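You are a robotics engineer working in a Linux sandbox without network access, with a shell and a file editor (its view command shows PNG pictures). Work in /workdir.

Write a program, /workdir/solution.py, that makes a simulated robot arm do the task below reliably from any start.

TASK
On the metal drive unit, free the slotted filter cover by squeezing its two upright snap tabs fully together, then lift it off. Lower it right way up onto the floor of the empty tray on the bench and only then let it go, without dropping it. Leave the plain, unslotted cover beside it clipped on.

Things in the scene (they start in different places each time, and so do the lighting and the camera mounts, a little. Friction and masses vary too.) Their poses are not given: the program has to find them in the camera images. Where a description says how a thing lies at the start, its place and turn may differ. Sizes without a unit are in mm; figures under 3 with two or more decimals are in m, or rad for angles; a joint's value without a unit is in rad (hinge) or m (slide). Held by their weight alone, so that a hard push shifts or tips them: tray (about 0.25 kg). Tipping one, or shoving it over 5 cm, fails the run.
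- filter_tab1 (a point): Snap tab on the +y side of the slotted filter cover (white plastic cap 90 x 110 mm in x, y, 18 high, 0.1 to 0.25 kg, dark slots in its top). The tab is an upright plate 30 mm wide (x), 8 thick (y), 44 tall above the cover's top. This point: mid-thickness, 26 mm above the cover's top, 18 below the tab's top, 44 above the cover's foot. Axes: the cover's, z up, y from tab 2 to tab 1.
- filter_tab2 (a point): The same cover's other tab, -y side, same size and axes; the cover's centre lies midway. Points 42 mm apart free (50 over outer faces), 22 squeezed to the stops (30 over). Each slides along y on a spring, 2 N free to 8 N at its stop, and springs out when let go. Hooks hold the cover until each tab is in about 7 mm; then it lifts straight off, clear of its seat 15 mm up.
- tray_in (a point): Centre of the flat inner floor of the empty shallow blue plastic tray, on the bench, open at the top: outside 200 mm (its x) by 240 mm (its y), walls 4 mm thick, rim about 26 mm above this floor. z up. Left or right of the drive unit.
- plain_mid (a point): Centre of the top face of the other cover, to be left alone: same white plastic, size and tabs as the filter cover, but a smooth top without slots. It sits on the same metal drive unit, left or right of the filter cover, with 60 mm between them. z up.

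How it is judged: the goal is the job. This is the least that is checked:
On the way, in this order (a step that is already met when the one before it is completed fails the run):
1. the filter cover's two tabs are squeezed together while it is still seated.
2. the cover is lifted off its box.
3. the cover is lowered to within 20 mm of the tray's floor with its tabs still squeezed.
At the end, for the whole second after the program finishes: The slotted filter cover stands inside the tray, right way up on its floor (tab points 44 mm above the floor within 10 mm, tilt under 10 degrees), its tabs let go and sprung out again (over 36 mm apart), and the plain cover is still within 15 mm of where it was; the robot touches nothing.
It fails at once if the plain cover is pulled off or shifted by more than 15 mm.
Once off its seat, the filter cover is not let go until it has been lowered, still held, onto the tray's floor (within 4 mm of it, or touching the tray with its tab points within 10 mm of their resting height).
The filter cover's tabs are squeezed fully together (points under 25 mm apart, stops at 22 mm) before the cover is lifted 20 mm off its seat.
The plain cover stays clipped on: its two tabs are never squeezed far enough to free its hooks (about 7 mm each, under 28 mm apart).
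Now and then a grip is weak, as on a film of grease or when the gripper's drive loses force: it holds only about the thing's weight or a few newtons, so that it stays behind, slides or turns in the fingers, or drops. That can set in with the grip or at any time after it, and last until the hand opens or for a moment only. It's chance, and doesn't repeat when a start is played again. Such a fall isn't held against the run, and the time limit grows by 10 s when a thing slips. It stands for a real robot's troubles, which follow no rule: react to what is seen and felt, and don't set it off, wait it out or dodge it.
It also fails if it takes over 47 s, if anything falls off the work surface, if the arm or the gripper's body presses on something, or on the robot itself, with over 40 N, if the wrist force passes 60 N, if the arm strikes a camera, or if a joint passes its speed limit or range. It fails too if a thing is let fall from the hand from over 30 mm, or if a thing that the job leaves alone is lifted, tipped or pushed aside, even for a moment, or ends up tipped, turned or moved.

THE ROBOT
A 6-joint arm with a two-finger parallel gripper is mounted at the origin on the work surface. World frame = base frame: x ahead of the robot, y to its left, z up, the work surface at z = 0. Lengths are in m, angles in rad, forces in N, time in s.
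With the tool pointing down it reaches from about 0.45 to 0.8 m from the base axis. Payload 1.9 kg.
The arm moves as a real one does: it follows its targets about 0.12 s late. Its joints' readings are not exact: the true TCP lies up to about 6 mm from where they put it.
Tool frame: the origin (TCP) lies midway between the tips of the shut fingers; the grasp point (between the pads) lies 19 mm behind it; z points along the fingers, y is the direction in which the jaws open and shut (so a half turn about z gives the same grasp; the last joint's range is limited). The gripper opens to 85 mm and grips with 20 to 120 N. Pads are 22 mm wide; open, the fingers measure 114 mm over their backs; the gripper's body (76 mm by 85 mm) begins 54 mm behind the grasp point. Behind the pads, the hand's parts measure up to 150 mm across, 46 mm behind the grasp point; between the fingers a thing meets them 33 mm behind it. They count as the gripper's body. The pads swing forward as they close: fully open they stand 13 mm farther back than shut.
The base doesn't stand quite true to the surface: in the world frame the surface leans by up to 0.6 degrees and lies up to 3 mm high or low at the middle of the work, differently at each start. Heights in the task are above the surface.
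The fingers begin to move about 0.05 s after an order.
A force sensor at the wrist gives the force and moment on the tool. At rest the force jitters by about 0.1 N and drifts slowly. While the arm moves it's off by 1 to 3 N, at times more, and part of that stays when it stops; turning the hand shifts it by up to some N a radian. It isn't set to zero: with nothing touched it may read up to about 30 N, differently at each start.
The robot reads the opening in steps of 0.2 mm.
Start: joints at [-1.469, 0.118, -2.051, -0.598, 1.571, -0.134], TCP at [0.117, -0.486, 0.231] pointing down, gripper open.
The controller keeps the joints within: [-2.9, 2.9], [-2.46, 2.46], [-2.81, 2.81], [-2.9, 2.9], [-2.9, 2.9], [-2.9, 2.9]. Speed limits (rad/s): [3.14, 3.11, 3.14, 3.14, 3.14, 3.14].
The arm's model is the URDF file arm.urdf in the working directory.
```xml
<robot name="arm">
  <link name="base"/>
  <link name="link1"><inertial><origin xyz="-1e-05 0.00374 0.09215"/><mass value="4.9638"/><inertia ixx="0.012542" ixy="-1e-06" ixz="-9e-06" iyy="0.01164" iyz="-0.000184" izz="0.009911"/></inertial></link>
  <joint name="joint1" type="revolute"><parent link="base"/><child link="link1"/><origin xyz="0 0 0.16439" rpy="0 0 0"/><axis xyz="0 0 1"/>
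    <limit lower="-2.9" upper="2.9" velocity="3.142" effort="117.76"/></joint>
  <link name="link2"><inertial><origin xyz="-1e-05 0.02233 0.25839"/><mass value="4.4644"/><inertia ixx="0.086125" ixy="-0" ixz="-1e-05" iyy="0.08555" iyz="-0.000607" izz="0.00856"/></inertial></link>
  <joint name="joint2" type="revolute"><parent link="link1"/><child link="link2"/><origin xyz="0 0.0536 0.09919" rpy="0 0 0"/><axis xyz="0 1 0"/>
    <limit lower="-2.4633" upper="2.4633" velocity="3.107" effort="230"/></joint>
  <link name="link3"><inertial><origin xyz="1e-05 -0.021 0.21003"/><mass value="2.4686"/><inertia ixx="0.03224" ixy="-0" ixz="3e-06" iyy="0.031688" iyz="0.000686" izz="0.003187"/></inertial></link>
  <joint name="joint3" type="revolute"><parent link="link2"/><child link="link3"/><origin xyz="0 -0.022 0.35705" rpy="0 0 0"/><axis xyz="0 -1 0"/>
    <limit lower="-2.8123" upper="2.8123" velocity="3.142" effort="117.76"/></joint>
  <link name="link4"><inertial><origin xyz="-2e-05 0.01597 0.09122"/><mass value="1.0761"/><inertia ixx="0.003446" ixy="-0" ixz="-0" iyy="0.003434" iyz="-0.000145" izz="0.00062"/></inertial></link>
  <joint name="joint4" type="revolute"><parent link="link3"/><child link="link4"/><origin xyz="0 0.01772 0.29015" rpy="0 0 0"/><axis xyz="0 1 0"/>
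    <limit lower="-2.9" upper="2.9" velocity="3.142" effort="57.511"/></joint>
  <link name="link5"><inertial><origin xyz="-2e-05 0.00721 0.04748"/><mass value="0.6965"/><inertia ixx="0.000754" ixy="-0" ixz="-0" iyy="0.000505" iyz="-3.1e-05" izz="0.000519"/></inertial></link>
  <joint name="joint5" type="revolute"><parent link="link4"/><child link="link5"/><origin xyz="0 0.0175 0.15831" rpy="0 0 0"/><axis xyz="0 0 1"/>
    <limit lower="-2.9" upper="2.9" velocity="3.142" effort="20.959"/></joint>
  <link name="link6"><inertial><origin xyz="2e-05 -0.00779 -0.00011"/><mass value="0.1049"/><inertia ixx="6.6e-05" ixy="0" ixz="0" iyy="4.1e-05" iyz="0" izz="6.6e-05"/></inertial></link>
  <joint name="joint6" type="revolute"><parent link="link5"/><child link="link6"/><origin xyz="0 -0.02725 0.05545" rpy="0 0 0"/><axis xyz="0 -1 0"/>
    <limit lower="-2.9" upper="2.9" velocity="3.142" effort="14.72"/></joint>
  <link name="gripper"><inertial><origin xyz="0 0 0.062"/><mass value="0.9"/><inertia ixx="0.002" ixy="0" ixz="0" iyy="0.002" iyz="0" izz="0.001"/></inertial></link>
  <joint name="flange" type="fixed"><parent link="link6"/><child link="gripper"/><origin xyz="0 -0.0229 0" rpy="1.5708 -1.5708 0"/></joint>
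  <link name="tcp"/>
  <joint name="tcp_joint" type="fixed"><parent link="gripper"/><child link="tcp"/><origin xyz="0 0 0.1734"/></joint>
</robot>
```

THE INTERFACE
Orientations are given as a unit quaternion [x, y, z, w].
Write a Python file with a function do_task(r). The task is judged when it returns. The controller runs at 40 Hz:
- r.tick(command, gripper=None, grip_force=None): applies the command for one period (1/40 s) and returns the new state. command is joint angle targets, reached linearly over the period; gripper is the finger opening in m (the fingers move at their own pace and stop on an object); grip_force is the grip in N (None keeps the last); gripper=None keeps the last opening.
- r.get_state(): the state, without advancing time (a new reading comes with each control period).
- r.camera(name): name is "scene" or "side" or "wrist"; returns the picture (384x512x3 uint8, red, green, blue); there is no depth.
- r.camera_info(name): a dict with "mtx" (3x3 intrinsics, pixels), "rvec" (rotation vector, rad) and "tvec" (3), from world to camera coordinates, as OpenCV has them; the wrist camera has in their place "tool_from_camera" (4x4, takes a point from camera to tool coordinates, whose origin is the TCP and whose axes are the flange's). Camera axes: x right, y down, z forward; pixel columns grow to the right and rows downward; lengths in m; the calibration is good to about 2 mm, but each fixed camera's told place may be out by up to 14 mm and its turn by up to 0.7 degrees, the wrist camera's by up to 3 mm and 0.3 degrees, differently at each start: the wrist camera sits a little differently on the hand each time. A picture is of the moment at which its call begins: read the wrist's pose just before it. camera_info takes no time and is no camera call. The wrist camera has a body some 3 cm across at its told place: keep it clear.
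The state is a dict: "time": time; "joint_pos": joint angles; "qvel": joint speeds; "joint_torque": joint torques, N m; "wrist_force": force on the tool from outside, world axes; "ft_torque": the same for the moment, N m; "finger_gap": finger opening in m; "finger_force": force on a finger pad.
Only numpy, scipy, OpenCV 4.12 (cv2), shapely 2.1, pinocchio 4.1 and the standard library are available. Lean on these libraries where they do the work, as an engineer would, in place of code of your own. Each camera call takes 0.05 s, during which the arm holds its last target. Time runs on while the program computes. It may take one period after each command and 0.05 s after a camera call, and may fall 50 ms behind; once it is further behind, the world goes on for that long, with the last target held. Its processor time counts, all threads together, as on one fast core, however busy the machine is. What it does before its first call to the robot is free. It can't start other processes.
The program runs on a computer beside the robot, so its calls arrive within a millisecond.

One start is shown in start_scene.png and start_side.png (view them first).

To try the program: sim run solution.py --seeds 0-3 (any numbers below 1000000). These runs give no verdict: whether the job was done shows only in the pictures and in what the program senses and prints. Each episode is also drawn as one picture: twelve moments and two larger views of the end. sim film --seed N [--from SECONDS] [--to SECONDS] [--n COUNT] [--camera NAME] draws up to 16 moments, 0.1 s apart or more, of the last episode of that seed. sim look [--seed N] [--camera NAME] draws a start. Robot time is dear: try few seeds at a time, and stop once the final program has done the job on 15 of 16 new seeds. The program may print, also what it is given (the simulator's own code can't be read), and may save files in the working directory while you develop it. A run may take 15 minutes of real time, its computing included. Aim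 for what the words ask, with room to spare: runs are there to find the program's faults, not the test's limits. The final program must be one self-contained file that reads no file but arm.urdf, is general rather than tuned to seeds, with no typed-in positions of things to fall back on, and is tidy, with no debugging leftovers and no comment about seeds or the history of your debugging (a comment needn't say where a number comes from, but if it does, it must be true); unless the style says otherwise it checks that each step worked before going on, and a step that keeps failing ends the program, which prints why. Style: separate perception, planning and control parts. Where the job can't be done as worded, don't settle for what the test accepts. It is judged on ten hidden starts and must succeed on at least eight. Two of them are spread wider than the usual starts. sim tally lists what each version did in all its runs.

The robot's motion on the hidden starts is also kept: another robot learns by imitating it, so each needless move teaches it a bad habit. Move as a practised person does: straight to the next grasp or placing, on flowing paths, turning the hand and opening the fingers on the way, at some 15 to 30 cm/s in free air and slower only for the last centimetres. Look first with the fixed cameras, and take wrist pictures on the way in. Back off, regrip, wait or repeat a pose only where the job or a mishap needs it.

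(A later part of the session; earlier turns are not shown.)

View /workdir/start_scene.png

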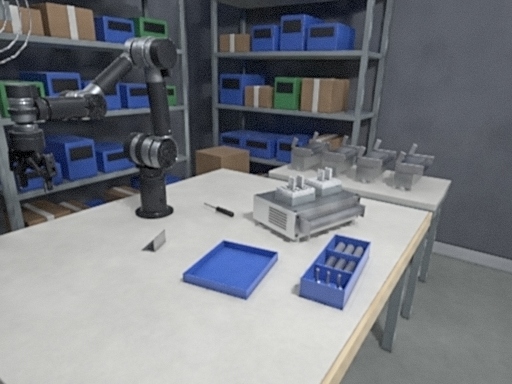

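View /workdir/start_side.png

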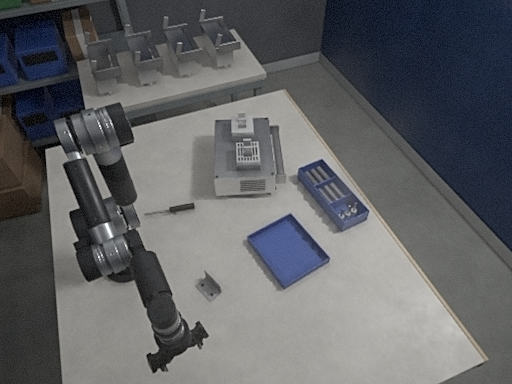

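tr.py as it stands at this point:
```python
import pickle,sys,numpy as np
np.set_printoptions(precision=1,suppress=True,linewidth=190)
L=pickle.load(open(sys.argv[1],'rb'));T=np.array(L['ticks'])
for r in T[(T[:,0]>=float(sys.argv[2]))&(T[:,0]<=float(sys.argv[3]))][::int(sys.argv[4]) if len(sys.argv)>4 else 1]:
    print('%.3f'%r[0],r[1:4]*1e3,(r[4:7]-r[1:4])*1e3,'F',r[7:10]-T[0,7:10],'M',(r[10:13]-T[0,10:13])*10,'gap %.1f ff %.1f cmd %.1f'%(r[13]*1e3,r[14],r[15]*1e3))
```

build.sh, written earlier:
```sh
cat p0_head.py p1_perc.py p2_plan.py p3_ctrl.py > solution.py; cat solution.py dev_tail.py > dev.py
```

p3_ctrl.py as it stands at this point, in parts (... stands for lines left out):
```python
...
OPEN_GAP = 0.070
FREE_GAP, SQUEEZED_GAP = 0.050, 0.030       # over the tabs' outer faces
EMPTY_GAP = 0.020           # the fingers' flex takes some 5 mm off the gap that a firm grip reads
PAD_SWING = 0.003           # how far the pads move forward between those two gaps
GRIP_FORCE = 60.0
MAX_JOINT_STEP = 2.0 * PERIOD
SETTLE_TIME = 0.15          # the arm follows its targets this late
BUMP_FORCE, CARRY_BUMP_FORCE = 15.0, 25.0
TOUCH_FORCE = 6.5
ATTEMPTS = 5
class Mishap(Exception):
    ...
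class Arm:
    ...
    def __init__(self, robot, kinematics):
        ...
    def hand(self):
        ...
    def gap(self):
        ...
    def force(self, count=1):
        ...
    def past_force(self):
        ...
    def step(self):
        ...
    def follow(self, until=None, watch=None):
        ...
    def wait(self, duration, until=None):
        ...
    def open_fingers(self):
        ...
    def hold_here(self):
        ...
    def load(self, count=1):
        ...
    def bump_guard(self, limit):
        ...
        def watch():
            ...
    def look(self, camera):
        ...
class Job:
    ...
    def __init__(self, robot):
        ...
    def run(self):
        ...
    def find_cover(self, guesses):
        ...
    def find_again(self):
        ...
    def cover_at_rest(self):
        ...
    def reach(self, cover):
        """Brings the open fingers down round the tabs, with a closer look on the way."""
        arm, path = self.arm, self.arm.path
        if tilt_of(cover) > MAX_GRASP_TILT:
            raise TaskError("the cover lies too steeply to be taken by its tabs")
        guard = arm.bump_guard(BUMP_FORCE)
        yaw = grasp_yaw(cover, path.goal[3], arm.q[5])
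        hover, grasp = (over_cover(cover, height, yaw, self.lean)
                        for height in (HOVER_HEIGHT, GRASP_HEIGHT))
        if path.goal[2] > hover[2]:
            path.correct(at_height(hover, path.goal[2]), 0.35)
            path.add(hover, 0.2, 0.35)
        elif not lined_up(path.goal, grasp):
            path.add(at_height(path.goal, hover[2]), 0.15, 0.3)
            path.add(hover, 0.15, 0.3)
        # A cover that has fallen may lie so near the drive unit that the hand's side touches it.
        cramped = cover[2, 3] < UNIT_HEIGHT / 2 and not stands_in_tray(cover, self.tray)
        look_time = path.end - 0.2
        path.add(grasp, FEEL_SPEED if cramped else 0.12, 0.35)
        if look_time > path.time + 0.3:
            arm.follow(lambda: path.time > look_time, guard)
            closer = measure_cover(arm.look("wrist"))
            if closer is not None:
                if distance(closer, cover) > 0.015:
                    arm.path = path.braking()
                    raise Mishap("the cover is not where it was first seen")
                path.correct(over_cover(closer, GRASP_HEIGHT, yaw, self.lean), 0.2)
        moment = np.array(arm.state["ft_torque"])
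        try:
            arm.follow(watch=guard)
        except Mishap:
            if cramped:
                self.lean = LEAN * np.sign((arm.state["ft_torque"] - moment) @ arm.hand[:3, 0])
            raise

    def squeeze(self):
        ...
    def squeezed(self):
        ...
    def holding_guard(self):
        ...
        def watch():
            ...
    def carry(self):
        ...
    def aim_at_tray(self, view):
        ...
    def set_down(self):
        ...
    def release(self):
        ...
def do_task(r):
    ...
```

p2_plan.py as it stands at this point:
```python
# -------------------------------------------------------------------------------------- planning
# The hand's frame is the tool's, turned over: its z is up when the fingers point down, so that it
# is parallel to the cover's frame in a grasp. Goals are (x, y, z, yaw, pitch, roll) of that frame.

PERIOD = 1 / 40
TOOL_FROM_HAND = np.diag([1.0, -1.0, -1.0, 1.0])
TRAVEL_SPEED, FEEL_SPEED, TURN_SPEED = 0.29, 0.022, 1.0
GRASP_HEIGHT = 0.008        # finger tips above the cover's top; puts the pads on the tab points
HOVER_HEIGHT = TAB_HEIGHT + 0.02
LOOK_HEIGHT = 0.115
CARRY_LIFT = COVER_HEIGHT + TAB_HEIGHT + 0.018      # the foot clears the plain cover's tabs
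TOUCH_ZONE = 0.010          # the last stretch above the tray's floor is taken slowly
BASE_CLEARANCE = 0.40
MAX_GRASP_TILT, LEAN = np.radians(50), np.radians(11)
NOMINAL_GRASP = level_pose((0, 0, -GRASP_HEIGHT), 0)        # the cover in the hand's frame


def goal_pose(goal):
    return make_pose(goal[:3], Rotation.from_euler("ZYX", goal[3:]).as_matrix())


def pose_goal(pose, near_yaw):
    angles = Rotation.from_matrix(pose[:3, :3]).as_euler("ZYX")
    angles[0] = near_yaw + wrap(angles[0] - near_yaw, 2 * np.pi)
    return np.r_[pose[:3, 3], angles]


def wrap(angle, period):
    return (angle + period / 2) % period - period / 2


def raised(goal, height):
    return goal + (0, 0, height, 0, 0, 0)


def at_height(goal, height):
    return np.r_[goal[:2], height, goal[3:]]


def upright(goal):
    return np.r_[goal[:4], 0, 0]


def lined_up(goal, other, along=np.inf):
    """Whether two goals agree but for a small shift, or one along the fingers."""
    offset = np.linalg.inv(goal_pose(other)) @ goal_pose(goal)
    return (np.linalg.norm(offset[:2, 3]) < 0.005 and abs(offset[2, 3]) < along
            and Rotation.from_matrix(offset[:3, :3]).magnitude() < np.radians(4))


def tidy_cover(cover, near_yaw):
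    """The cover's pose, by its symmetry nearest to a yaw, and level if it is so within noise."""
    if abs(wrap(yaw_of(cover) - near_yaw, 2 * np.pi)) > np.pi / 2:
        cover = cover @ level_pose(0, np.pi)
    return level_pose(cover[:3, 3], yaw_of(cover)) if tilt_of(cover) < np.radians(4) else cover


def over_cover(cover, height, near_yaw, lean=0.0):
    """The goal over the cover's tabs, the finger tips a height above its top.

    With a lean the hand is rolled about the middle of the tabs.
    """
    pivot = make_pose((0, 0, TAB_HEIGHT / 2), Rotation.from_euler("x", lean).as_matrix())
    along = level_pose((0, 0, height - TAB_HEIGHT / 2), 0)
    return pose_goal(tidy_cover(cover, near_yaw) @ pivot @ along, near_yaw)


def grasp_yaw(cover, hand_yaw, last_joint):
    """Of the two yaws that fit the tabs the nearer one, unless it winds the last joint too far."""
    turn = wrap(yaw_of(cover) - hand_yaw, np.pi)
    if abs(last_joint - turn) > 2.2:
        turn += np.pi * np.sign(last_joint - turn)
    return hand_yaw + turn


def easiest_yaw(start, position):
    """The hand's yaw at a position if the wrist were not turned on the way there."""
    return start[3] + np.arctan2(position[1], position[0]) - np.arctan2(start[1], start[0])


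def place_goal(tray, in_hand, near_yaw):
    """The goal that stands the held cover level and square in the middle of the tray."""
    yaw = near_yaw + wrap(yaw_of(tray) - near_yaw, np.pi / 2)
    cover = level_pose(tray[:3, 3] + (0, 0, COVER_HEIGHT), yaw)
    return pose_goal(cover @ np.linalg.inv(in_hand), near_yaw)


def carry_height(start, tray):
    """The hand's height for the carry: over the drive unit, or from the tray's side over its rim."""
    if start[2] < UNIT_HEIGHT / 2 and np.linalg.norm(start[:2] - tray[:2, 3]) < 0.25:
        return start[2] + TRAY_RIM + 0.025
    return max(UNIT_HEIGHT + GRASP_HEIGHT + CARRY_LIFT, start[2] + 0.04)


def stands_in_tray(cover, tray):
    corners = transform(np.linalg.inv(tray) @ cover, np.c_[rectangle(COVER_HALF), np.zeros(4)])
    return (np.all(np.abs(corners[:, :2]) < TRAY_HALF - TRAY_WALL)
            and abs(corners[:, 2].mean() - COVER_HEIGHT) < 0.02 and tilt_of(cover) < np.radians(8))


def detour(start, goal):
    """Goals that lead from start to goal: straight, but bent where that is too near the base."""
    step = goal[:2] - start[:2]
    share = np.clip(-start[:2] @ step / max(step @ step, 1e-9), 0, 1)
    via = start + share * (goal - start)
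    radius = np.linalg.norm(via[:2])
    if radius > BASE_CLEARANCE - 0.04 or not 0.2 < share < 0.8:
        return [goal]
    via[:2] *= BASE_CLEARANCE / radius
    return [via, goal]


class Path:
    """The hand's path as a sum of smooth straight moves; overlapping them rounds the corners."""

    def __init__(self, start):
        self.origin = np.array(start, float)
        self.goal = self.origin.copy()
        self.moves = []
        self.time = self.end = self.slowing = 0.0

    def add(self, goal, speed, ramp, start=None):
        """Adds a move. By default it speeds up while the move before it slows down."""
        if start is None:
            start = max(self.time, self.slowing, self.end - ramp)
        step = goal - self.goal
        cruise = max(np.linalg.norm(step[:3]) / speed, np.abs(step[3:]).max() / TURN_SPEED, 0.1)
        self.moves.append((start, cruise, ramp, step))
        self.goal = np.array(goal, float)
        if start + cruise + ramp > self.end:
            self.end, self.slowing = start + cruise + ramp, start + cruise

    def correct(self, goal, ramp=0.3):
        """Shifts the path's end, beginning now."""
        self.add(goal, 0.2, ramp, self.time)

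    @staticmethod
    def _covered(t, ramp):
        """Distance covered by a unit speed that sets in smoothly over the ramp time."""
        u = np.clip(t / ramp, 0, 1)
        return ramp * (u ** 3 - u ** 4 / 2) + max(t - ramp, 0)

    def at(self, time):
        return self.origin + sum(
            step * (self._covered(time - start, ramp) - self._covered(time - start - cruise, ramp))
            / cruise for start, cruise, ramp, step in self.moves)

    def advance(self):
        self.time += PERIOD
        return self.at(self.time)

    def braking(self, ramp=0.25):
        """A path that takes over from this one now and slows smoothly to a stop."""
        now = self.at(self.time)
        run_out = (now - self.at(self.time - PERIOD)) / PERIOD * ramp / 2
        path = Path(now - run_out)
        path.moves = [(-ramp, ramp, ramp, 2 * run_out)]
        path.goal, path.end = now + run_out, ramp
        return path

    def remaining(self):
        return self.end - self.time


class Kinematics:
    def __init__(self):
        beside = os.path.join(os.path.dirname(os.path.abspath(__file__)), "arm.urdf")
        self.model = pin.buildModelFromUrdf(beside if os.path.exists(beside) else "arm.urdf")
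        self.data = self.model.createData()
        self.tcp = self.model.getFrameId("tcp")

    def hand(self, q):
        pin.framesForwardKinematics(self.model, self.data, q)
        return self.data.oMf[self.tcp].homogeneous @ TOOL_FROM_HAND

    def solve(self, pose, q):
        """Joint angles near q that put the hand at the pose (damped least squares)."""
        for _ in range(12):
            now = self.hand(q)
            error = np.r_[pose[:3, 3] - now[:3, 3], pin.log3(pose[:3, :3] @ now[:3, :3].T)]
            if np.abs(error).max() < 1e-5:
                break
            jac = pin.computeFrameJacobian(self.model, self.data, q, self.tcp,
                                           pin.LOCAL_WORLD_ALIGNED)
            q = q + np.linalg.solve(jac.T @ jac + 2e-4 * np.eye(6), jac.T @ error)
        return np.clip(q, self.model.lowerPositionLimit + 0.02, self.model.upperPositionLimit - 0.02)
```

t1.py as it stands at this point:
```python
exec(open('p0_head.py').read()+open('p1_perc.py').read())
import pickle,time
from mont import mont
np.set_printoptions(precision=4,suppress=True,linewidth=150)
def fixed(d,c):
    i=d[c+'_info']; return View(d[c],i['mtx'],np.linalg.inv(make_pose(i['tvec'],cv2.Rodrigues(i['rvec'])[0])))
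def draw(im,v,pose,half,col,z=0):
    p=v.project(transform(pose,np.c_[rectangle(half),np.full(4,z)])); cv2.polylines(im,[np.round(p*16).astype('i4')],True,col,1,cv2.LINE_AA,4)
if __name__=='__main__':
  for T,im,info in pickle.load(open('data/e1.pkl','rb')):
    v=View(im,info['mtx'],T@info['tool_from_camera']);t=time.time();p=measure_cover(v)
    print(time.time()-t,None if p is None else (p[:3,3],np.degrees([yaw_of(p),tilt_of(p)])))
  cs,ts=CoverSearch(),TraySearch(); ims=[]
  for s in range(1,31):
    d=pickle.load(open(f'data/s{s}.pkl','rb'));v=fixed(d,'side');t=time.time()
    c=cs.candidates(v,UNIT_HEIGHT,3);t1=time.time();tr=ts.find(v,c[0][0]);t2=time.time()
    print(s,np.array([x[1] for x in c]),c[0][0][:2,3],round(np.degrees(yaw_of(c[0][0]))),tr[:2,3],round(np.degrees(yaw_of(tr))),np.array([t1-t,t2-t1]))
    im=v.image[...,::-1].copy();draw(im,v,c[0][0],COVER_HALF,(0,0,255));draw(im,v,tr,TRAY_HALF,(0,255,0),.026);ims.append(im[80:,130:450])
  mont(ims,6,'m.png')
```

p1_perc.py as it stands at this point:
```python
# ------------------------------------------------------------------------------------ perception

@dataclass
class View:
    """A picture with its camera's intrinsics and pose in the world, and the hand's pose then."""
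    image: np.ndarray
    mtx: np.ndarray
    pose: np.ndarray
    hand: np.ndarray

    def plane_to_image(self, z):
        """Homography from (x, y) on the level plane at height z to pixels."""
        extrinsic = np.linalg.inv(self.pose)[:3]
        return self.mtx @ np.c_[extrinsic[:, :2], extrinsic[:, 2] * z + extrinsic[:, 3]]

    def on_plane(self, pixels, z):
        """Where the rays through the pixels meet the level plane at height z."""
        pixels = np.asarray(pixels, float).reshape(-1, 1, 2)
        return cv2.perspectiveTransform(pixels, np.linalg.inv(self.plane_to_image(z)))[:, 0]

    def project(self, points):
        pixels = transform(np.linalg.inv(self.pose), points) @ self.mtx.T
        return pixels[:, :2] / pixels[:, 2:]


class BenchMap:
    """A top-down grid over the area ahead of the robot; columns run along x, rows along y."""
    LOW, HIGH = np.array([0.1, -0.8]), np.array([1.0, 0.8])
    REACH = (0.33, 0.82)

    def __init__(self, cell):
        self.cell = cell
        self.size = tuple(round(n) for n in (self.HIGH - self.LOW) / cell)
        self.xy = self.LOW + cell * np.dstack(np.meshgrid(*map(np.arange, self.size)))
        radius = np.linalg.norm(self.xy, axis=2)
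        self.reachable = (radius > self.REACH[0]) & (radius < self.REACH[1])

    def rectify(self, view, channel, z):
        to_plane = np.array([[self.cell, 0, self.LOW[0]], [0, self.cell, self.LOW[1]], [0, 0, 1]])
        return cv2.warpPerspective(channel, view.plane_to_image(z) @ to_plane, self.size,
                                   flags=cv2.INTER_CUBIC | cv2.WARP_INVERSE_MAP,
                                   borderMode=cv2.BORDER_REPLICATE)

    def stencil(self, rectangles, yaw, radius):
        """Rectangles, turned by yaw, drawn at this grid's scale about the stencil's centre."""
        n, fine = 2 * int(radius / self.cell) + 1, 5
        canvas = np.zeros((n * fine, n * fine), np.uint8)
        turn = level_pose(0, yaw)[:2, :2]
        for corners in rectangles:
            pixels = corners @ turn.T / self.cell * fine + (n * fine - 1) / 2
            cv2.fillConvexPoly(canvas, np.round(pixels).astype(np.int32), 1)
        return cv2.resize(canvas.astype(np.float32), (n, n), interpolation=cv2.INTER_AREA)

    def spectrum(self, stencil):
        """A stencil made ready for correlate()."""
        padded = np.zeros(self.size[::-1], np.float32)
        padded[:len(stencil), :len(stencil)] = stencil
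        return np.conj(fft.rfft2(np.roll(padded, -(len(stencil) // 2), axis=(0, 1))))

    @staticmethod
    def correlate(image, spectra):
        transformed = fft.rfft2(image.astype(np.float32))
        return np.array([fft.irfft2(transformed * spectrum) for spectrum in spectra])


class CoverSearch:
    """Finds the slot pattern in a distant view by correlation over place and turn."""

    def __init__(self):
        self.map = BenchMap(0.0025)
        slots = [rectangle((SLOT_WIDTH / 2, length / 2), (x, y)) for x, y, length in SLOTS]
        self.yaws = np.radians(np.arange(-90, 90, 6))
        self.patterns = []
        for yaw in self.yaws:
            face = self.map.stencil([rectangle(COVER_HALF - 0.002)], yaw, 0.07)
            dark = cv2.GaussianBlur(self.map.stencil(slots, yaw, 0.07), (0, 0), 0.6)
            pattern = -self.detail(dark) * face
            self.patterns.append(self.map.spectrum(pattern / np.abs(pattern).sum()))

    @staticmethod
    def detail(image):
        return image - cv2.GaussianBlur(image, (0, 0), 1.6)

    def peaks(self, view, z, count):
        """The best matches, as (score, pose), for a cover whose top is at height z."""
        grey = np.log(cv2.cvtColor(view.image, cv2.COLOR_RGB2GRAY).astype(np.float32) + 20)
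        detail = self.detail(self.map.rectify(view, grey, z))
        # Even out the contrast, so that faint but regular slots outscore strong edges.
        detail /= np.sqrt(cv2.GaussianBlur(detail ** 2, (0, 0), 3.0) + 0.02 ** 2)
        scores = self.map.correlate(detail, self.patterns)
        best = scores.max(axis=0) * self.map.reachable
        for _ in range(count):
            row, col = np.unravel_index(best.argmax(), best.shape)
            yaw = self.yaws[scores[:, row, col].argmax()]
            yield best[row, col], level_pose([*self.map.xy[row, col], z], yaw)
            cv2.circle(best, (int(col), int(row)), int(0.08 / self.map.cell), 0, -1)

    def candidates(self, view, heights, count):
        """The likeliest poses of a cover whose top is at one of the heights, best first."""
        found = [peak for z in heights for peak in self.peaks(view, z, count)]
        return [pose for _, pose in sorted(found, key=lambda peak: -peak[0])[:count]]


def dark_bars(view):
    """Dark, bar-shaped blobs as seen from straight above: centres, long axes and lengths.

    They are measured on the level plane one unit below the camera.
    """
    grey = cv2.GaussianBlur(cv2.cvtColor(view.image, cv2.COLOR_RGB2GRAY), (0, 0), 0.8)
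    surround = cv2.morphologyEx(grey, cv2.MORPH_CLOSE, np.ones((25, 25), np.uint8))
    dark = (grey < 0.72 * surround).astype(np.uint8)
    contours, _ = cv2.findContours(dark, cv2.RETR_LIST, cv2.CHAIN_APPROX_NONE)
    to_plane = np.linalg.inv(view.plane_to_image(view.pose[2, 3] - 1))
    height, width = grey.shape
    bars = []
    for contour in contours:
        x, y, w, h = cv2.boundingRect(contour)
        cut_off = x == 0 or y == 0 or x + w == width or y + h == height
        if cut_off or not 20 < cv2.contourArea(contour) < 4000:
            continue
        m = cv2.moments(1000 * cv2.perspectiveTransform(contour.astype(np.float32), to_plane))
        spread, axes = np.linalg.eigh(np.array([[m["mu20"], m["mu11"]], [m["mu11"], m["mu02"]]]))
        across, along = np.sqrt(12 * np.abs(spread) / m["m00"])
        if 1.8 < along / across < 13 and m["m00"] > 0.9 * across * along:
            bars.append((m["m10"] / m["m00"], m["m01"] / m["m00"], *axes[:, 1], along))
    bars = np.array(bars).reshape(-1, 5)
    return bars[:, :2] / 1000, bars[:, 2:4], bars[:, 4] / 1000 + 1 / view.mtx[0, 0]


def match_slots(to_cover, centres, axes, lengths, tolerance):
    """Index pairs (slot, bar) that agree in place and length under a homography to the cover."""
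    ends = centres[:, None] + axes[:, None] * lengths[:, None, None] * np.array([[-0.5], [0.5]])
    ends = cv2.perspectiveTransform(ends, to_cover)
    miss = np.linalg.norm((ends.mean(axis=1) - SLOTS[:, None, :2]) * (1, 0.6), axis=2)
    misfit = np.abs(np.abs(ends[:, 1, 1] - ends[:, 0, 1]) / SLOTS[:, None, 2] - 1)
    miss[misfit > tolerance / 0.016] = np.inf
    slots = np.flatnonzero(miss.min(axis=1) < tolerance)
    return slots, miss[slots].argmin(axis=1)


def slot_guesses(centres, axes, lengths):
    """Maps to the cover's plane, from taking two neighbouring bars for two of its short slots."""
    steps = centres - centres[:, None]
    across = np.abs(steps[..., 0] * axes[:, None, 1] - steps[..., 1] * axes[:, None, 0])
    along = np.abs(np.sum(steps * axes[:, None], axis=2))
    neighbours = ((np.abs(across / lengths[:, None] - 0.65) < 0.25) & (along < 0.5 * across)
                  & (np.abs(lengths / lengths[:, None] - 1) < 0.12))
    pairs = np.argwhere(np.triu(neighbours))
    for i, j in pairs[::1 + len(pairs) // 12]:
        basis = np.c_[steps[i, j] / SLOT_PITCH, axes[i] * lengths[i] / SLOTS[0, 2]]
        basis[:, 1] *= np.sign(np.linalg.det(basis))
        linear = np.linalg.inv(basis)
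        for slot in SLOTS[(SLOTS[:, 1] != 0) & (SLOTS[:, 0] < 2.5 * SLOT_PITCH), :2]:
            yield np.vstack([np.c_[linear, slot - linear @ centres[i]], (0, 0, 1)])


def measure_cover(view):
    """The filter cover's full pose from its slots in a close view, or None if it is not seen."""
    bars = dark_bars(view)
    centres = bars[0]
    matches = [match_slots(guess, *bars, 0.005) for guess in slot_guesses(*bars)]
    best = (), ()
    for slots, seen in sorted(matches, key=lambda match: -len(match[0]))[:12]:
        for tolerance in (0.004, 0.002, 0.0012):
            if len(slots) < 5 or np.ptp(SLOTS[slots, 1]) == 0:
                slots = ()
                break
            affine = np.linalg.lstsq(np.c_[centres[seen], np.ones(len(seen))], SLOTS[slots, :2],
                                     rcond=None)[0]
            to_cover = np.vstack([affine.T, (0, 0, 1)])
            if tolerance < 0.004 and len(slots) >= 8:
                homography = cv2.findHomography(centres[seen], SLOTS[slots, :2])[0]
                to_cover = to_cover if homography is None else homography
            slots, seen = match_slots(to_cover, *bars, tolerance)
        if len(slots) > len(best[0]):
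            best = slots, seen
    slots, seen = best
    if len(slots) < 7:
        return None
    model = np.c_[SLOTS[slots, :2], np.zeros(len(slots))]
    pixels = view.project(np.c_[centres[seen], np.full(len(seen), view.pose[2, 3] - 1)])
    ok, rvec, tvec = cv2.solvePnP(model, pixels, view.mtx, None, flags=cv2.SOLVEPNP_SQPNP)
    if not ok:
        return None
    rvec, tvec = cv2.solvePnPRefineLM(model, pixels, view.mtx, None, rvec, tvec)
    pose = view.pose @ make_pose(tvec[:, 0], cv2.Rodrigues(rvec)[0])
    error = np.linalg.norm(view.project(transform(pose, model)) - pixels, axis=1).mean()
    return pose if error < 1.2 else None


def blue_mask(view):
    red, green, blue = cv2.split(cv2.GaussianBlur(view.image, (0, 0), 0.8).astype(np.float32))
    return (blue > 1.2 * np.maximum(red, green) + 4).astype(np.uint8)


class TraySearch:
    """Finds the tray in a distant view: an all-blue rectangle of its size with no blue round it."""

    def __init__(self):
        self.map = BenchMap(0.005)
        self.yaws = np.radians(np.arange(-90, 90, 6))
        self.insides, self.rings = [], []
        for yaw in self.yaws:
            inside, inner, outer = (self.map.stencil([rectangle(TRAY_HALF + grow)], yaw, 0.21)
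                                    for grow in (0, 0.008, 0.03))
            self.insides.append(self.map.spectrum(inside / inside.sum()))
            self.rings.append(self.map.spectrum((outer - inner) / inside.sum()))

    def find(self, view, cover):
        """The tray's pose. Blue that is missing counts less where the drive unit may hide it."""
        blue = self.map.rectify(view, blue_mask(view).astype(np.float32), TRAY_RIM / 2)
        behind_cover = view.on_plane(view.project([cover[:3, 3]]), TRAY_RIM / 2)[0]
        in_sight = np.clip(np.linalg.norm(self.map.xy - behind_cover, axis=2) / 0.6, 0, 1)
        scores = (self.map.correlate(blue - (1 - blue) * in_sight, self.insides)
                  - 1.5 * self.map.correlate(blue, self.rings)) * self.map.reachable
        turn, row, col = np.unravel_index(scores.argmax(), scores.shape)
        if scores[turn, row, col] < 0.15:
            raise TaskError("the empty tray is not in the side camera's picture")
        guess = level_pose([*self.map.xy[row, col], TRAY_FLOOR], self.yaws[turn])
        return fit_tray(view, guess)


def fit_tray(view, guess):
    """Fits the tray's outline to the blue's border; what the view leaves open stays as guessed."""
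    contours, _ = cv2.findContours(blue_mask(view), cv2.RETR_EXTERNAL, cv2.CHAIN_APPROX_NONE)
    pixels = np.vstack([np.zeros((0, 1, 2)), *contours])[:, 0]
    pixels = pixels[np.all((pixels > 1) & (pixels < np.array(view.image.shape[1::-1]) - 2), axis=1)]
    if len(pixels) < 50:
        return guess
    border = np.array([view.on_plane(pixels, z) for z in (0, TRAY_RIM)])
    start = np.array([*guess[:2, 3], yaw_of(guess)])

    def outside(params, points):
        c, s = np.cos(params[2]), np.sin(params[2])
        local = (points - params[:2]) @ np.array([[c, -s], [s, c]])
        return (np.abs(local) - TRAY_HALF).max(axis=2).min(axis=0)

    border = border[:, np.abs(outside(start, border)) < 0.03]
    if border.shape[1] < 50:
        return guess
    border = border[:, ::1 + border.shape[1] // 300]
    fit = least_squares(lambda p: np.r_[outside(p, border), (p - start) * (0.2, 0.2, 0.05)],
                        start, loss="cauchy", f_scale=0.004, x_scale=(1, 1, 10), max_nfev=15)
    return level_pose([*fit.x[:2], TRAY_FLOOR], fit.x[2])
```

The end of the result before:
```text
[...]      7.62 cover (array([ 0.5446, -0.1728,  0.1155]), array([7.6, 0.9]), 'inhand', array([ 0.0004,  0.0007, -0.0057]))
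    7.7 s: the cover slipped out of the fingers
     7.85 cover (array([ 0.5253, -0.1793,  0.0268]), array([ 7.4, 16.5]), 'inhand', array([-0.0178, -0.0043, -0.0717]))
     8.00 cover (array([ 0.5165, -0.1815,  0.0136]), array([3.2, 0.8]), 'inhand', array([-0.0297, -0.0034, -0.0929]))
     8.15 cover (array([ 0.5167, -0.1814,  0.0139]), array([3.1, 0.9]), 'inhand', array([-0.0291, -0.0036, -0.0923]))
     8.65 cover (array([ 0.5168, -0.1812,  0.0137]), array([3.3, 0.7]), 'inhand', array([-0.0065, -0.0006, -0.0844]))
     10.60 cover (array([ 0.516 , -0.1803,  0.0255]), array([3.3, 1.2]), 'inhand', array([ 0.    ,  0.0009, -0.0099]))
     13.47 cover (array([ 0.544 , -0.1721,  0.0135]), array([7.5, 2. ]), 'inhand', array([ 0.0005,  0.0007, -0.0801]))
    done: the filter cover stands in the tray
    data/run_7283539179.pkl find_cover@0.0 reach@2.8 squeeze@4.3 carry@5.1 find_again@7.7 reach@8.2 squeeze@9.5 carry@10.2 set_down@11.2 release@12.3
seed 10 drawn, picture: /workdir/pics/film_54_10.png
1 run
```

```bash
cd /workdir; python3 tr.py data/run_7267658561.pkl 8.4 9.7 2; python3 tr.py data/run_7267658561.pkl 10.7 11
```

View /workdir/pics/film_53_9.png

```text
8.400 [483.9 -26.2  65.5] [-0.4 -0.2 -3.1] F [-0.   0.5 -0.4] M [ 0.2 -1.6  0.5] gap 69.9 ff 0.0 cmd 70.0
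8.450 [483.8 -26.2  64.2] [-0.3 -0.2 -2.9] F [ 0.1  0.2 -0.5] M [ 0.2 -1.6  0.6] gap 69.9 ff 0.0 cmd 70.0
8.500 [483.8 -26.2  63. ] [-0.2 -0.2 -2.8] F [-0.3  0.5  0.4] M [ 0.2 -1.5  0.6] gap 69.9 ff 0.0 cmd 70.0
8.550 [484.  -26.1  62.2] [-0.5 -0.3 -3. ] F [-1.8  7.4 12.1] M [ 3.6  2.  -1.2] gap 69.9 ff 0.0 cmd 70.0
8.600 [484.9 -26.2  62. ] [-0.4  0.1  0.1] F [ 2.3 12.2 15. ] M [ 7.4 -4.   1.3] gap 69.9 ff 0.2 cmd 70.0
8.650 [485.4 -26.2  62. ] [-1.   0.1  0.1] F [ 2.8 12.3 14.2] M [ 8.  -4.9  1.6] gap 69.9 ff 0.2 cmd 70.0
8.700 [485.4 -26.2  62. ] [-1.   0.1  0.1] F [ 2.1 11.5 13.6] M [ 7.3 -3.7  1.1] gap 69.9 ff 0.2 cmd 70.0
8.800 [485.4 -26.3  62. ] [-1.   0.1  0.1] F [-0.6 10.9 17. ] M [ 4.5  0.  -0.2] gap 69.9 ff 0.2 cmd 70.0
8.850 [485.4 -26.3  62. ] [-1.   0.1  0.1] F [ 0.1 10.7 15.3] M [ 5.1 -0.4 -0.3] gap 69.9 ff 0.2 cmd 70.0
8.950 [485.4 -26.3  62. ] [-1.   0.1  0.1] F [-0.3 11.1 15.2] M [ 5.5 -0.2 -0.4] gap 69.9 ff 0.2 cmd 70.0
9.000 [485.4 -26.3  62. ] [-1.   0.1  0.6] F [-0.1 10.9 15.4] M [ 5.5 -0.3 -0.3] gap 69.9 ff 0.2 cmd 70.0
9.050 [485.4 -26.3  62. ] [-1.   0.1  2.2] F [0.3 9.5 9.8] M [ 7.  -0.8 -0.1] gap 69.9 ff 0.1 cmd 70.0
9.100 [485.2 -26.3  62.3] [-0.8  0.   4.7] F [1.3 3.3 4.2] M [ 1.6 -3.3  1.2] gap 69.9 ff 0.0 cmd 70.0
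9.150 [484.3 -26.3  62.6] [ 0.  -0.6  7.5] F [0.3 1.3 0.2] M [ 0.8 -1.9  0.7] gap 69.9 ff 0.0 cmd 70.0
9.200 [483.  -26.5  63.7] [ 1.2 -1.4  9.1] F [-0.   0.7 -0.4] M [ 0.4 -1.6  0.5] gap 69.9 ff 0.0 cmd 70.0
9.250 [481.9 -26.4  65.8] [ 2.2 -3.1  8.7] F [-0.6  0.4 -0.2] M [ 0.6 -1.5  0.6] gap 69.9 ff 0.0 cmd 70.0
9.300 [481.4 -26.8  68.4] [ 2.4 -4.5  6.5] F [-0.3  0.9 -0.2] M [ 0.4 -1.5  0.5] gap 69.9 ff 0.0 cmd 70.0
9.400 [481.9 -29.1  72.4] [ 1.7 -3.6  2.3] F [-4.1 15.3  8.4] M [19.7  4.6 -1.5] gap 69.9 ff 7.1 cmd 70.0
9.450 [482.5 -28.2  73.7] [-0.2 -0.5 -0.6] F [-23.2  30.1  32.5] M [33.4 33.4 -8.3] gap 69.9 ff 20.3 cmd 70.0
9.500 [482.9 -27.6  74.6] [-0.6 -1.1 -1.5] F [-27.6  23.9  29.8] M [26.2 40.9 -9.5] gap 69.9 ff 17.0 cmd 70.0
9.550 [482.5 -27.9  74.4] [-0.2 -0.9 -1.3] F [-15.   21.4  17.6] M [25.6 22.3 -5.4] gap 69.9 ff 11.8 cmd 70.0
9.650 [482.6 -29.2  74.4] [-0.3  0.4 -1.3] F [-0.5  7.5  3.8] M [ 9.3 -0.7  0.1] gap 69.9 ff 3.2 cmd 70.0
9.700 [482.7 -29.3  74.3] [-0.4  0.5 -1.2] F [-1.   9.1  5.2] M [10.9  0.6 -0.2] gap 69.9 ff 3.9 cmd 70.0
10.700 [483.2 -28.3  75.7] [-0.1 -0.8 -0.8] F [-10.6  14.4  14.5] M [16.5 15.2 -3.3] gap 69.9 ff 8.9 cmd 70.0
10.725 [483.2 -28.3  75.7] [-0.1 -1.2 -0.8] F [-10.6  14.2  14.4] M [16.5 15.2 -3.2] gap 69.9 ff 8.9 cmd 70.0
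10.750 [483.2 -28.3  75.7] [-0.  -1.7 -0.8] F [-10.7  14.6  14.5] M [16.4 15.3 -3.3] gap 69.9 ff 8.9 cmd 70.0
10.775 [483.2 -28.3  75.7] [ 0.  -2.3 -0.8] F [-10.9  14.5  14.6] M [16.5 15.3 -3.2] gap 69.9 ff 8.9 cmd 70.0
10.800 [483.3 -28.3  75.7] [ 0.1 -2.9 -0.9] F [-10.6  15.7  14.8] M [17.9 15.3 -3.3] gap 69.9 ff 9.3 cmd 70.0
10.875 [483.5 -28.   75.8] [-0.1 -3.9 -1.1] F [-24.2  22.8  42. ] M [21.5 36.6 -7.5] gap 69.9 ff 22.7 cmd 70.0
```

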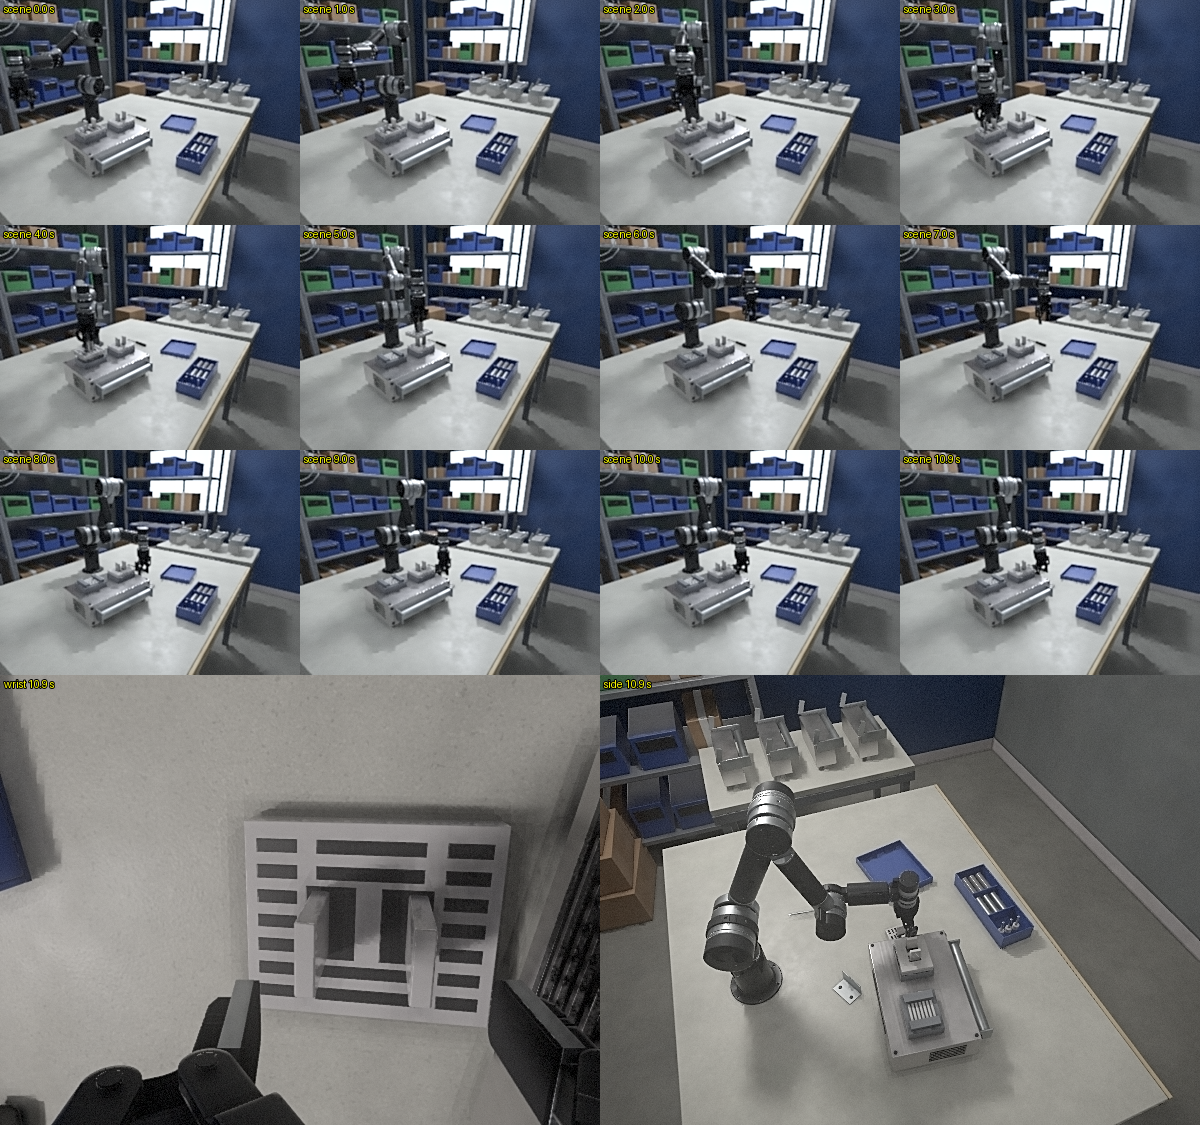

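```bash
cd /workdir; python3 - <<'E'
s=open('p3_ctrl.py').read()
s=s.replace('''        moment = np.array(arm.state["ft_torque"])
''','').replace('''LEAN * np.sign((arm.state["ft_torque"] - moment) @ arm.hand[:3, 0])''','''-LEAN * np.sign(arm.load() @ arm.hand[:3, 1])''')
open('p3_ctrl.py','w').write(s)
s=open('p2_plan.py').read().replace("tilt_of(cover) < np.radians(4) else","tilt_of(cover) < np.radians(6) else");open('p2_plan.py','w').write(s)
E
sh build.sh; (cat dev.py; echo "WHEN=[1.6]"; cat inj_tail.py) > inj.py; sim run inj.py --seeds 9 | grep -v '^     tray'
```

```bash
cd /workdir; sh build.sh; sim run dev.py --seeds 100-111 > o1.txt; grep -v -e '^     ' -e drawn -e printed o1.txt | sed 's/(forces smoothed.*limit)//'; grep None o1.txt
```

```text
seed 9: ran (20.52 s)
  peaks (forces smoothed over 0.04 s; joint_speed as a share of its limit): {'wrist_N': 19.18, 'joint_speed': 0.27}
  printed:
    inject at carry + 1.6
     1.27 cover (array([ 0.4083, -0.3464,  0.1633]), array([-9.1,  0.5]), 'inhand', array([ 0.0722,  0.0874, -0.1151]))
     1.98 cover (array([ 0.4065, -0.3484,  0.1624]), array([-8.8,  1.9]), 'inhand', array([-0.0031, -0.0002, -0.0947]))
    5.5 s: the cover slipped out of the fingers
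     5.92 cover (array([ 0.4833, -0.0269,  0.0098]), array([0.3, 0.2]), 'inhand', array([-0.0147, -0.0567, -0.2384]))
     6.08 cover (array([ 0.4829, -0.0272,  0.0075]), array([0.8, 2.1]), 'inhand', array([-0.0155, -0.057 , -0.2407]))
     6.22 cover (array([ 0.4834, -0.0269,  0.0098]), array([0.7, 0.5]), 'inhand', array([-0.0152, -0.0567, -0.2382]))
     6.38 cover (array([ 0.4836, -0.0267,  0.0105]), array([0.5, 0.1]), 'inhand', array([-0.0152, -0.0567, -0.2374]))
     7.75 cover (array([ 0.4836, -0.0264,  0.0114]), array([0.9, 2.2]), 'inhand', array([-0.002 ,  0.0002, -0.0914]))
    8.6 s: the hand met something
     8.72 cover (array([ 0.4833, -0.0263,  0.0117]), array([0.3, 0.3]), 'inhand', array([-0.0025, -0.    , -0.0503]))
     8.88 cover (array([ 0.4834, -0.0264,  0.0118]), array([0.4, 0.4]), 'inhand', array([-0.0024, -0.    , -0.0502]))
     9.32 cover (array([ 0.4834, -0.0265,  0.0121]), array([0.4, 0.3]), 'inhand', array([-0.0009,  0.0042, -0.0599]))
     15.85 cover (array([0.5582, 0.2751, 0.2298]), array([8.2, 1.3]), 'inhand', array([-0.0003, -0.0017, -0.0141]))
     16.57 cover (array([0.57  , 0.2856, 0.1135]), array([9.7, 2.2]), 'inhand', array([-0.0004, -0.0017, -0.0141]))
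     19.18 cover (array([0.5702, 0.2818, 0.0128]), array([9.2, 1.5]), 'inhand', array([ 0.0003, -0.0032, -0.0856]))
    done: the filter cover stands in the tray
    data/run_7324977130.pkl find_cover@0.0 reach@1.3 squeeze@2.9 carry@3.6 find_again@5.5 reach@6.4 find_again@8.6 reach@8.9 squeeze@12.3 carry@13.1 set_down@16.9 release@18.0
seed 9 drawn, picture: /workdir/pics/film_55_9.png
1 run
```

```text
seed 100: ran (15.14 s, 0.87 s of it while the program computed)
  peaks : {'wrist_N': 11.79, 'joint_speed': 0.24}
    done: the filter cover stands in the tray
    data/run_7350089777.pkl find_cover@0.0 reach@5.1 squeeze@6.6 carry@7.3 set_down@11.4 release@12.6
seed 101: ran (12.08 s, 0.66 s of it while the program computed)
  peaks : {'wrist_N': 9.96, 'joint_speed': 0.2}
    done: the filter cover stands in the tray
    data/run_7344909410.pkl find_cover@0.0 reach@2.0 squeeze@3.6 carry@4.3 set_down@8.4 release@9.6
seed 102: ran (11.98 s, 0.38 s of it while the program computed)
  peaks : {'wrist_N': 18.0, 'joint_speed': 0.3}
    done: the filter cover stands in the tray
    data/run_7345135500.pkl find_cover@0.0 reach@2.8 squeeze@4.4 carry@5.1 set_down@8.2 release@9.5
seed 103: ran (12.37 s, 0.4 s of it while the program computed)
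  peaks : {'wrist_N': 14.15, 'joint_speed': 0.23}
    done: the filter cover stands in the tray
    data/run_7345657562.pkl find_cover@0.0 reach@2.5 squeeze@4.0 carry@4.7 set_down@8.7 release@9.9
seed 104: ran (13.29 s, 0.32 s of it while the program computed)
  peaks : {'wrist_N': 19.09, 'joint_speed': 0.27}
    done: the filter cover stands in the tray
    data/run_7359574497.pkl find_cover@0.0 reach@3.4 squeeze@5.0 carry@5.7 set_down@9.6 release@10.8
seed 105: ran (11.69 s, 0.42 s of it while the program computed)
  peaks : {'wrist_N': 18.32, 'joint_speed': 0.3}
    done: the filter cover stands in the tray
    data/run_7362136896.pkl find_cover@0.0 reach@2.9 squeeze@4.5 carry@5.2 set_down@8.3 release@9.2
seed 106: ran (12.06 s, 0.46 s of it while the program computed)
  peaks : {'wrist_N': 17.49, 'joint_speed': 0.24}
    done: the filter cover stands in the tray
    data/run_7360796466.pkl find_cover@0.0 reach@2.3 squeeze@3.9 carry@4.6 set_down@8.6 release@9.6
seed 107: ran (13.23 s, 0.53 s of it while the program computed)
  peaks : {'wrist_N': 13.08, 'joint_speed': 0.25}
    done: the filter cover stands in the tray
    data/run_7366138547.pkl find_cover@0.0 reach@3.5 squeeze@5.0 carry@5.8 set_down@9.6 release@10.7
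seed 108: ran (13.45 s)
  peaks : {'wrist_N': 13.01, 'joint_speed': 0.24}
    done: the filter cover stands in the tray
    data/run_7374626246.pkl find_cover@0.0 reach@3.5 squeeze@5.0 carry@5.8 set_down@9.8 release@10.9
seed 109: ran (11.62 s, 0.2 s of it while the program computed)
  peaks : {'wrist_N': 15.49, 'joint_speed': 0.24}
    done: the filter cover stands in the tray
    data/run_7374641644.pkl find_cover@0.0 reach@2.3 squeeze@3.8 carry@4.6 set_down@8.1 release@9.1
seed 110: ran (11.25 s)
  peaks : {'wrist_N': 12.11, 'joint_speed': 0.22}
    done: the filter cover stands in the tray
    data/run_7377245550.pkl find_cover@0.0 reach@1.9 squeeze@3.5 carry@4.2 set_down@7.8 release@8.8
seed 111: ran (11.44 s, 0.29 s of it while the program computed)
  peaks : {'wrist_N': 17.23, 'joint_speed': 0.29}
    done: the filter cover stands in the tray
    data/run_7383529474.pkl find_cover@0.0 reach@2.9 squeeze@4.4 carry@5.1 set_down@8.0 release@8.9
12 run
     4.30 cover None
     4.55 cover None
     2.23 cover None
```

```bash
cd /workdir; cat > t3.py <<'E'
from t1 import *
import glob,sys
ims=[]
for f in sorted(glob.glob('data/run_73[4-8]*')+glob.glob('data/run_70[1-3]*')):
    L=pickle.load(open(f,'rb'));T=np.array(L['ticks']);M=dict(L['marks'])
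    c=T[(T[:,0]>M['carry'])&(T[:,0]<M['release'])]
    out=[]
    for v in L['views'][1:]:
        p=measure_cover(View(*v[2:]))
        out.append('None' if p is None else '%.1f/%.1f'%((np.linalg.inv(v[5])@p)[2,3]*1e3,np.degrees(tilt_of(p))))
        if p is None or (f[9:15]=='735008' and v[1]<6.5): ims.append(v[2][...,::-1])
    print(f[9:],'gap %.1f-%.1f ff %.0f  z %.1f'%(c[:,13].min()*1e3,c[:,13].max()*1e3,c[:,14].min(),c[-1,3]*1e3),out)
mont(ims,3,'m.png')
E
python3 t3.py; grep -A12 'seed 100:' o1.txt
```

View /workdir/m.png

```text
7015372677.pkl gap 24.6-24.6 ff 59  z 29.1 ['-112.6/1.0', '-98.1/0.9', '-9.6/0.5', '-9.7/0.5', '-78.9/1.8']
7015469548.pkl gap 25.0-25.0 ff 59  z 24.3 ['-116.8/1.1', '-99.9/1.2', '-9.5/1.0', '-9.6/0.9', '-78.9/1.4']
7016148851.pkl gap 24.4-24.4 ff 59  z 29.5 ['-111.1/1.1', '-99.3/1.6', '-9.3/1.2', '-9.2/0.9', '-78.9/1.1']
7019564569.pkl gap 24.8-24.8 ff 59  z 24.8 ['-118.3/0.9', '-99.6/1.3', '-8.4/0.9', '-8.5/0.6', '-77.8/1.1']
7027985683.pkl gap 25.0-25.0 ff 60  z 23.1 ['-112.8/0.6', '-97.1/1.9', '-8.9/0.8', '-8.9/0.7', '-78.2/1.6']
7029212265.pkl gap 24.8-24.8 ff 59  z 22.3 ['-115.1/0.5', '-98.9/1.5', '-8.7/0.4', '-8.7/0.4', '-78.6/0.5']
7032353386.pkl gap 24.6-24.6 ff 59  z 26.5 ['-111.3/1.0', '-96.9/1.4', '-9.3/0.6', '-9.3/0.8', '-78.7/0.5']
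7032655390.pkl gap 25.2-25.2 ff 60  z 20.6 ['-118.4/0.9', '-102.3/2.3', '-7.5/0.4', '-7.4/0.1', '-77.4/1.4']
7344909410.pkl gap 24.6-24.6 ff 59  z 23.2 ['-117.0/0.5', '-92.7/0.4', '-9.3/0.5', '-9.4/0.4', '-79.6/0.7']
7345135500.pkl gap 25.2-25.2 ff 60  z 20.1 ['-117.5/0.8', '-93.8/1.2', '-9.8/0.7', '-9.9/0.4', '-79.7/0.2']
7345657562.pkl gap 24.8-24.8 ff 59  z 22.5 ['None', '-120.3/0.8', '-91.1/0.5', '-9.5/0.9', '-9.5/1.0', '-79.1/1.5']
7350089777.pkl gap 25.2-25.2 ff 61  z 20.6 ['None', 'None', '-116.7/2.8', '-93.0/2.7', '-6.1/0.3', '-5.9/0.3', '-75.6/0.1']
7359574497.pkl gap 24.6-24.6 ff 59  z 24.2 ['-115.3/1.1', '-91.6/0.4', '-9.7/1.1', '-9.6/0.9', '-79.6/1.4']
7360796466.pkl gap 24.6-24.6 ff 59  z 27.5 ['-118.1/0.8', '-95.0/1.4', '-9.6/0.7', '-9.5/1.4', '-79.2/1.7']
7362136896.pkl gap 24.8-25.0 ff 59  z 28.2 ['-109.9/1.4', '-92.5/0.5', '-8.2/1.4', '-8.3/1.1', '-77.6/1.0']
7366138547.pkl gap 25.0-25.0 ff 60  z 23.9 ['-117.5/0.6', '-95.0/1.5', '-9.6/0.2', '-9.6/0.3', '-79.6/0.2']
7374626246.pkl gap 25.0-25.0 ff 60  z 24.5 ['-114.7/0.3', '-91.1/0.2', '-9.5/0.6', '-9.1/0.5', '-79.2/1.0']
7374641644.pkl gap 24.8-24.8 ff 59  z 26.0 ['-113.6/0.7', '-90.3/1.1', '-9.3/0.3', '-9.4/0.4', '-79.5/1.3']
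7377245550.pkl gap 24.6-24.6 ff 59  z 27.4 ['-115.1/0.8', '-93.0/1.7', '-9.3/0.8', '-9.4/0.9', '-79.2/0.7']
7383529474.pkl gap 24.8-24.8 ff 59  z 28.9 ['-111.5/0.7', '-95.6/2.2', '-10.0/0.8', '-9.6/1.0', '-79.1/0.4']
seed 100: ran (15.14 s, 0.87 s of it while the program computed)
  peaks (forces smoothed over 0.04 s; joint_speed as a share of its limit): {'wrist_N': 11.79, 'joint_speed': 0.24}
  printed:
     tray [ 0.5413 -0.2249] 12.8
     4.30 cover None
     4.55 cover None
     5.12 cover (array([0.4168, 0.4263, 0.1589]), array([7.6, 2.8]), 'inhand', array([ 0.0124,  0.0055, -0.1167]))
     5.70 cover (array([0.4167, 0.4257, 0.157 ]), array([7.6, 2.7]), 'inhand', array([-0.0008, -0.0035, -0.093 ]))
     tray [ 0.55   -0.2203] 9.0
     10.35 cover (array([ 0.5333, -0.1885,  0.2401]), array([12.4,  0.3]), 'inhand', array([ 0.0004, -0.0011, -0.0061]))
     11.10 cover (array([ 0.5498, -0.2244,  0.1142]), array([8.7, 0.3]), 'inhand', array([ 0.0005, -0.001 , -0.0059]))
     13.72 cover (array([ 0.5499, -0.2199,  0.0139]), array([8.9, 0.1]), 'inhand', array([ 0.0011, -0.0013, -0.0756]))
     tray [ 0.557  -0.2193] 8.0
```

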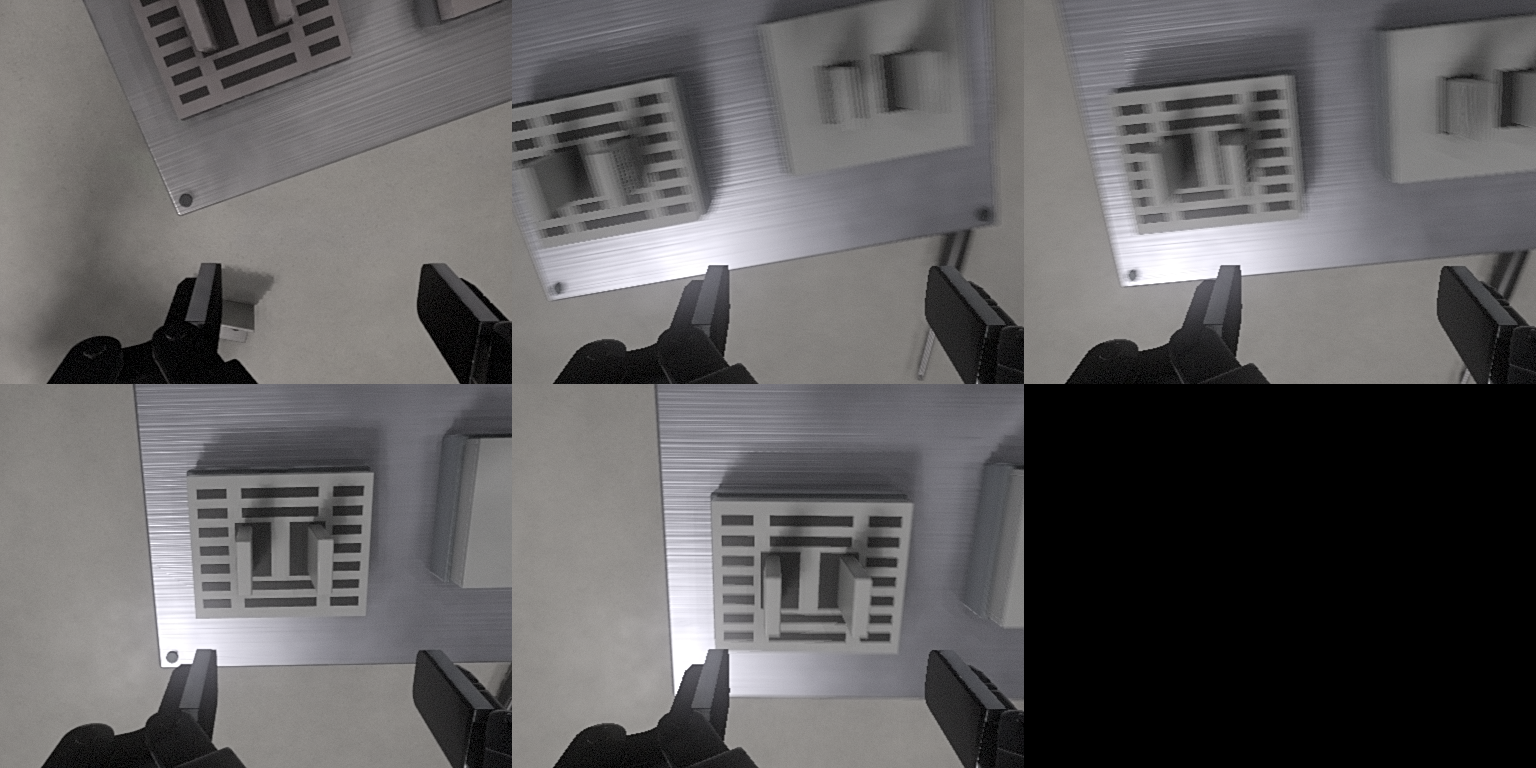

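```bash
cd /workdir; cat > t4.py <<'E'
from t1 import *
import glob,sys
R=[];none=0;ts=[];dz=[]
for f in sorted(glob.glob('data/run_73[4-8]*')+glob.glob('data/run_70[1-3]*')):
    L=pickle.load(open(f,'rb'));M=dict(L['marks']);P=[]
    for v in L['views'][1:]:
        t=time.time();p=measure_cover(View(*v[2:]));ts.append(time.time()-t)
        if p is None: none+=1;continue
        R.append(np.degrees(tilt_of(p)))
        if v[1]<M['squeeze']: P.append(p[:3,3])
        elif v[1]<M['set_down']:
            if len(P): 
                T=np.array(L['ticks']);h=T[np.searchsorted(T[:,0],M['carry']),3]
                dz.append(np.r_[(P[0]-P[-1])*1e3,1e3*(h+(np.linalg.inv(v[5])@p)[2,3]-P[-1][2])]);P=[]
dz=np.array(dz)
print('none',none,'tilt mean/max',np.mean(R),np.max(R),'time',np.mean(ts),np.max(ts));print('first-second xyz, inhand-second z: mean',dz.mean(0),'std',dz.std(0),'max',abs(dz).max(0))
for f in glob.glob('data/run_7[012][0-9]*'):
    L=pickle.load(open(f,'rb'))
    if 'find_again' in dict(L['marks']): print(''.join('.' if measure_cover(View(*v[2:])) is None else 'x' for v in L['views'] if v[0]=='wrist'),end=' ')
E
python3 t4.py; cp p1_perc.py p1_old.py; python3 - <<'E'
s=open('p1_perc.py').read()
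s=s.replace('''    dark = (grey < 0.72 * surround).astype(np.uint8)
''','''    deepest = cv2.erode(grey, np.ones((13, 13), np.uint8))
    # Cutting at half the local contrast keeps edges in place under shadow and motion blur.
    dark = ((grey < 0.5 * surround + 0.5 * deepest) & (deepest < 0.78 * surround)).astype(np.uint8)
''')
open('p1_perc.py','w').write(s)
E
echo; python3 t4.py
```

```text
none 3 tilt mean/max 0.9197404444438166 2.836291044583306 time 0.033888712670039206 0.043361663818359375
first-second xyz, inhand-second z: mean [0.7489 1.7743 0.407  1.4348] std [0.5715 1.1866 0.6346 0.8682] max [1.752  5.0851 1.8678 4.1274]
xxxxxxxxxx xxxxxxxxxxxxxxxx xx........... xxxxxxxxxx xxxxxxxxx xxxx xxxxxxxx xx........... xxxxxxx 
none 3 tilt mean/max 0.8779304437540536 2.838274880644704 time 0.03791031559694161 0.0580446720123291
first-second xyz, inhand-second z: mean [0.7445 1.4996 0.364  1.4623] std [0.5547 0.8542 0.7998 0.8015] max [1.6887 3.4629 2.6011 4.0193]
xxxxxxxxxx xxxxxxxxxxxxxxxx xx........... xxxxxxxxxx xxxxxxxxx xxxx xxxxxxxx xx........... xxxxxxx
```

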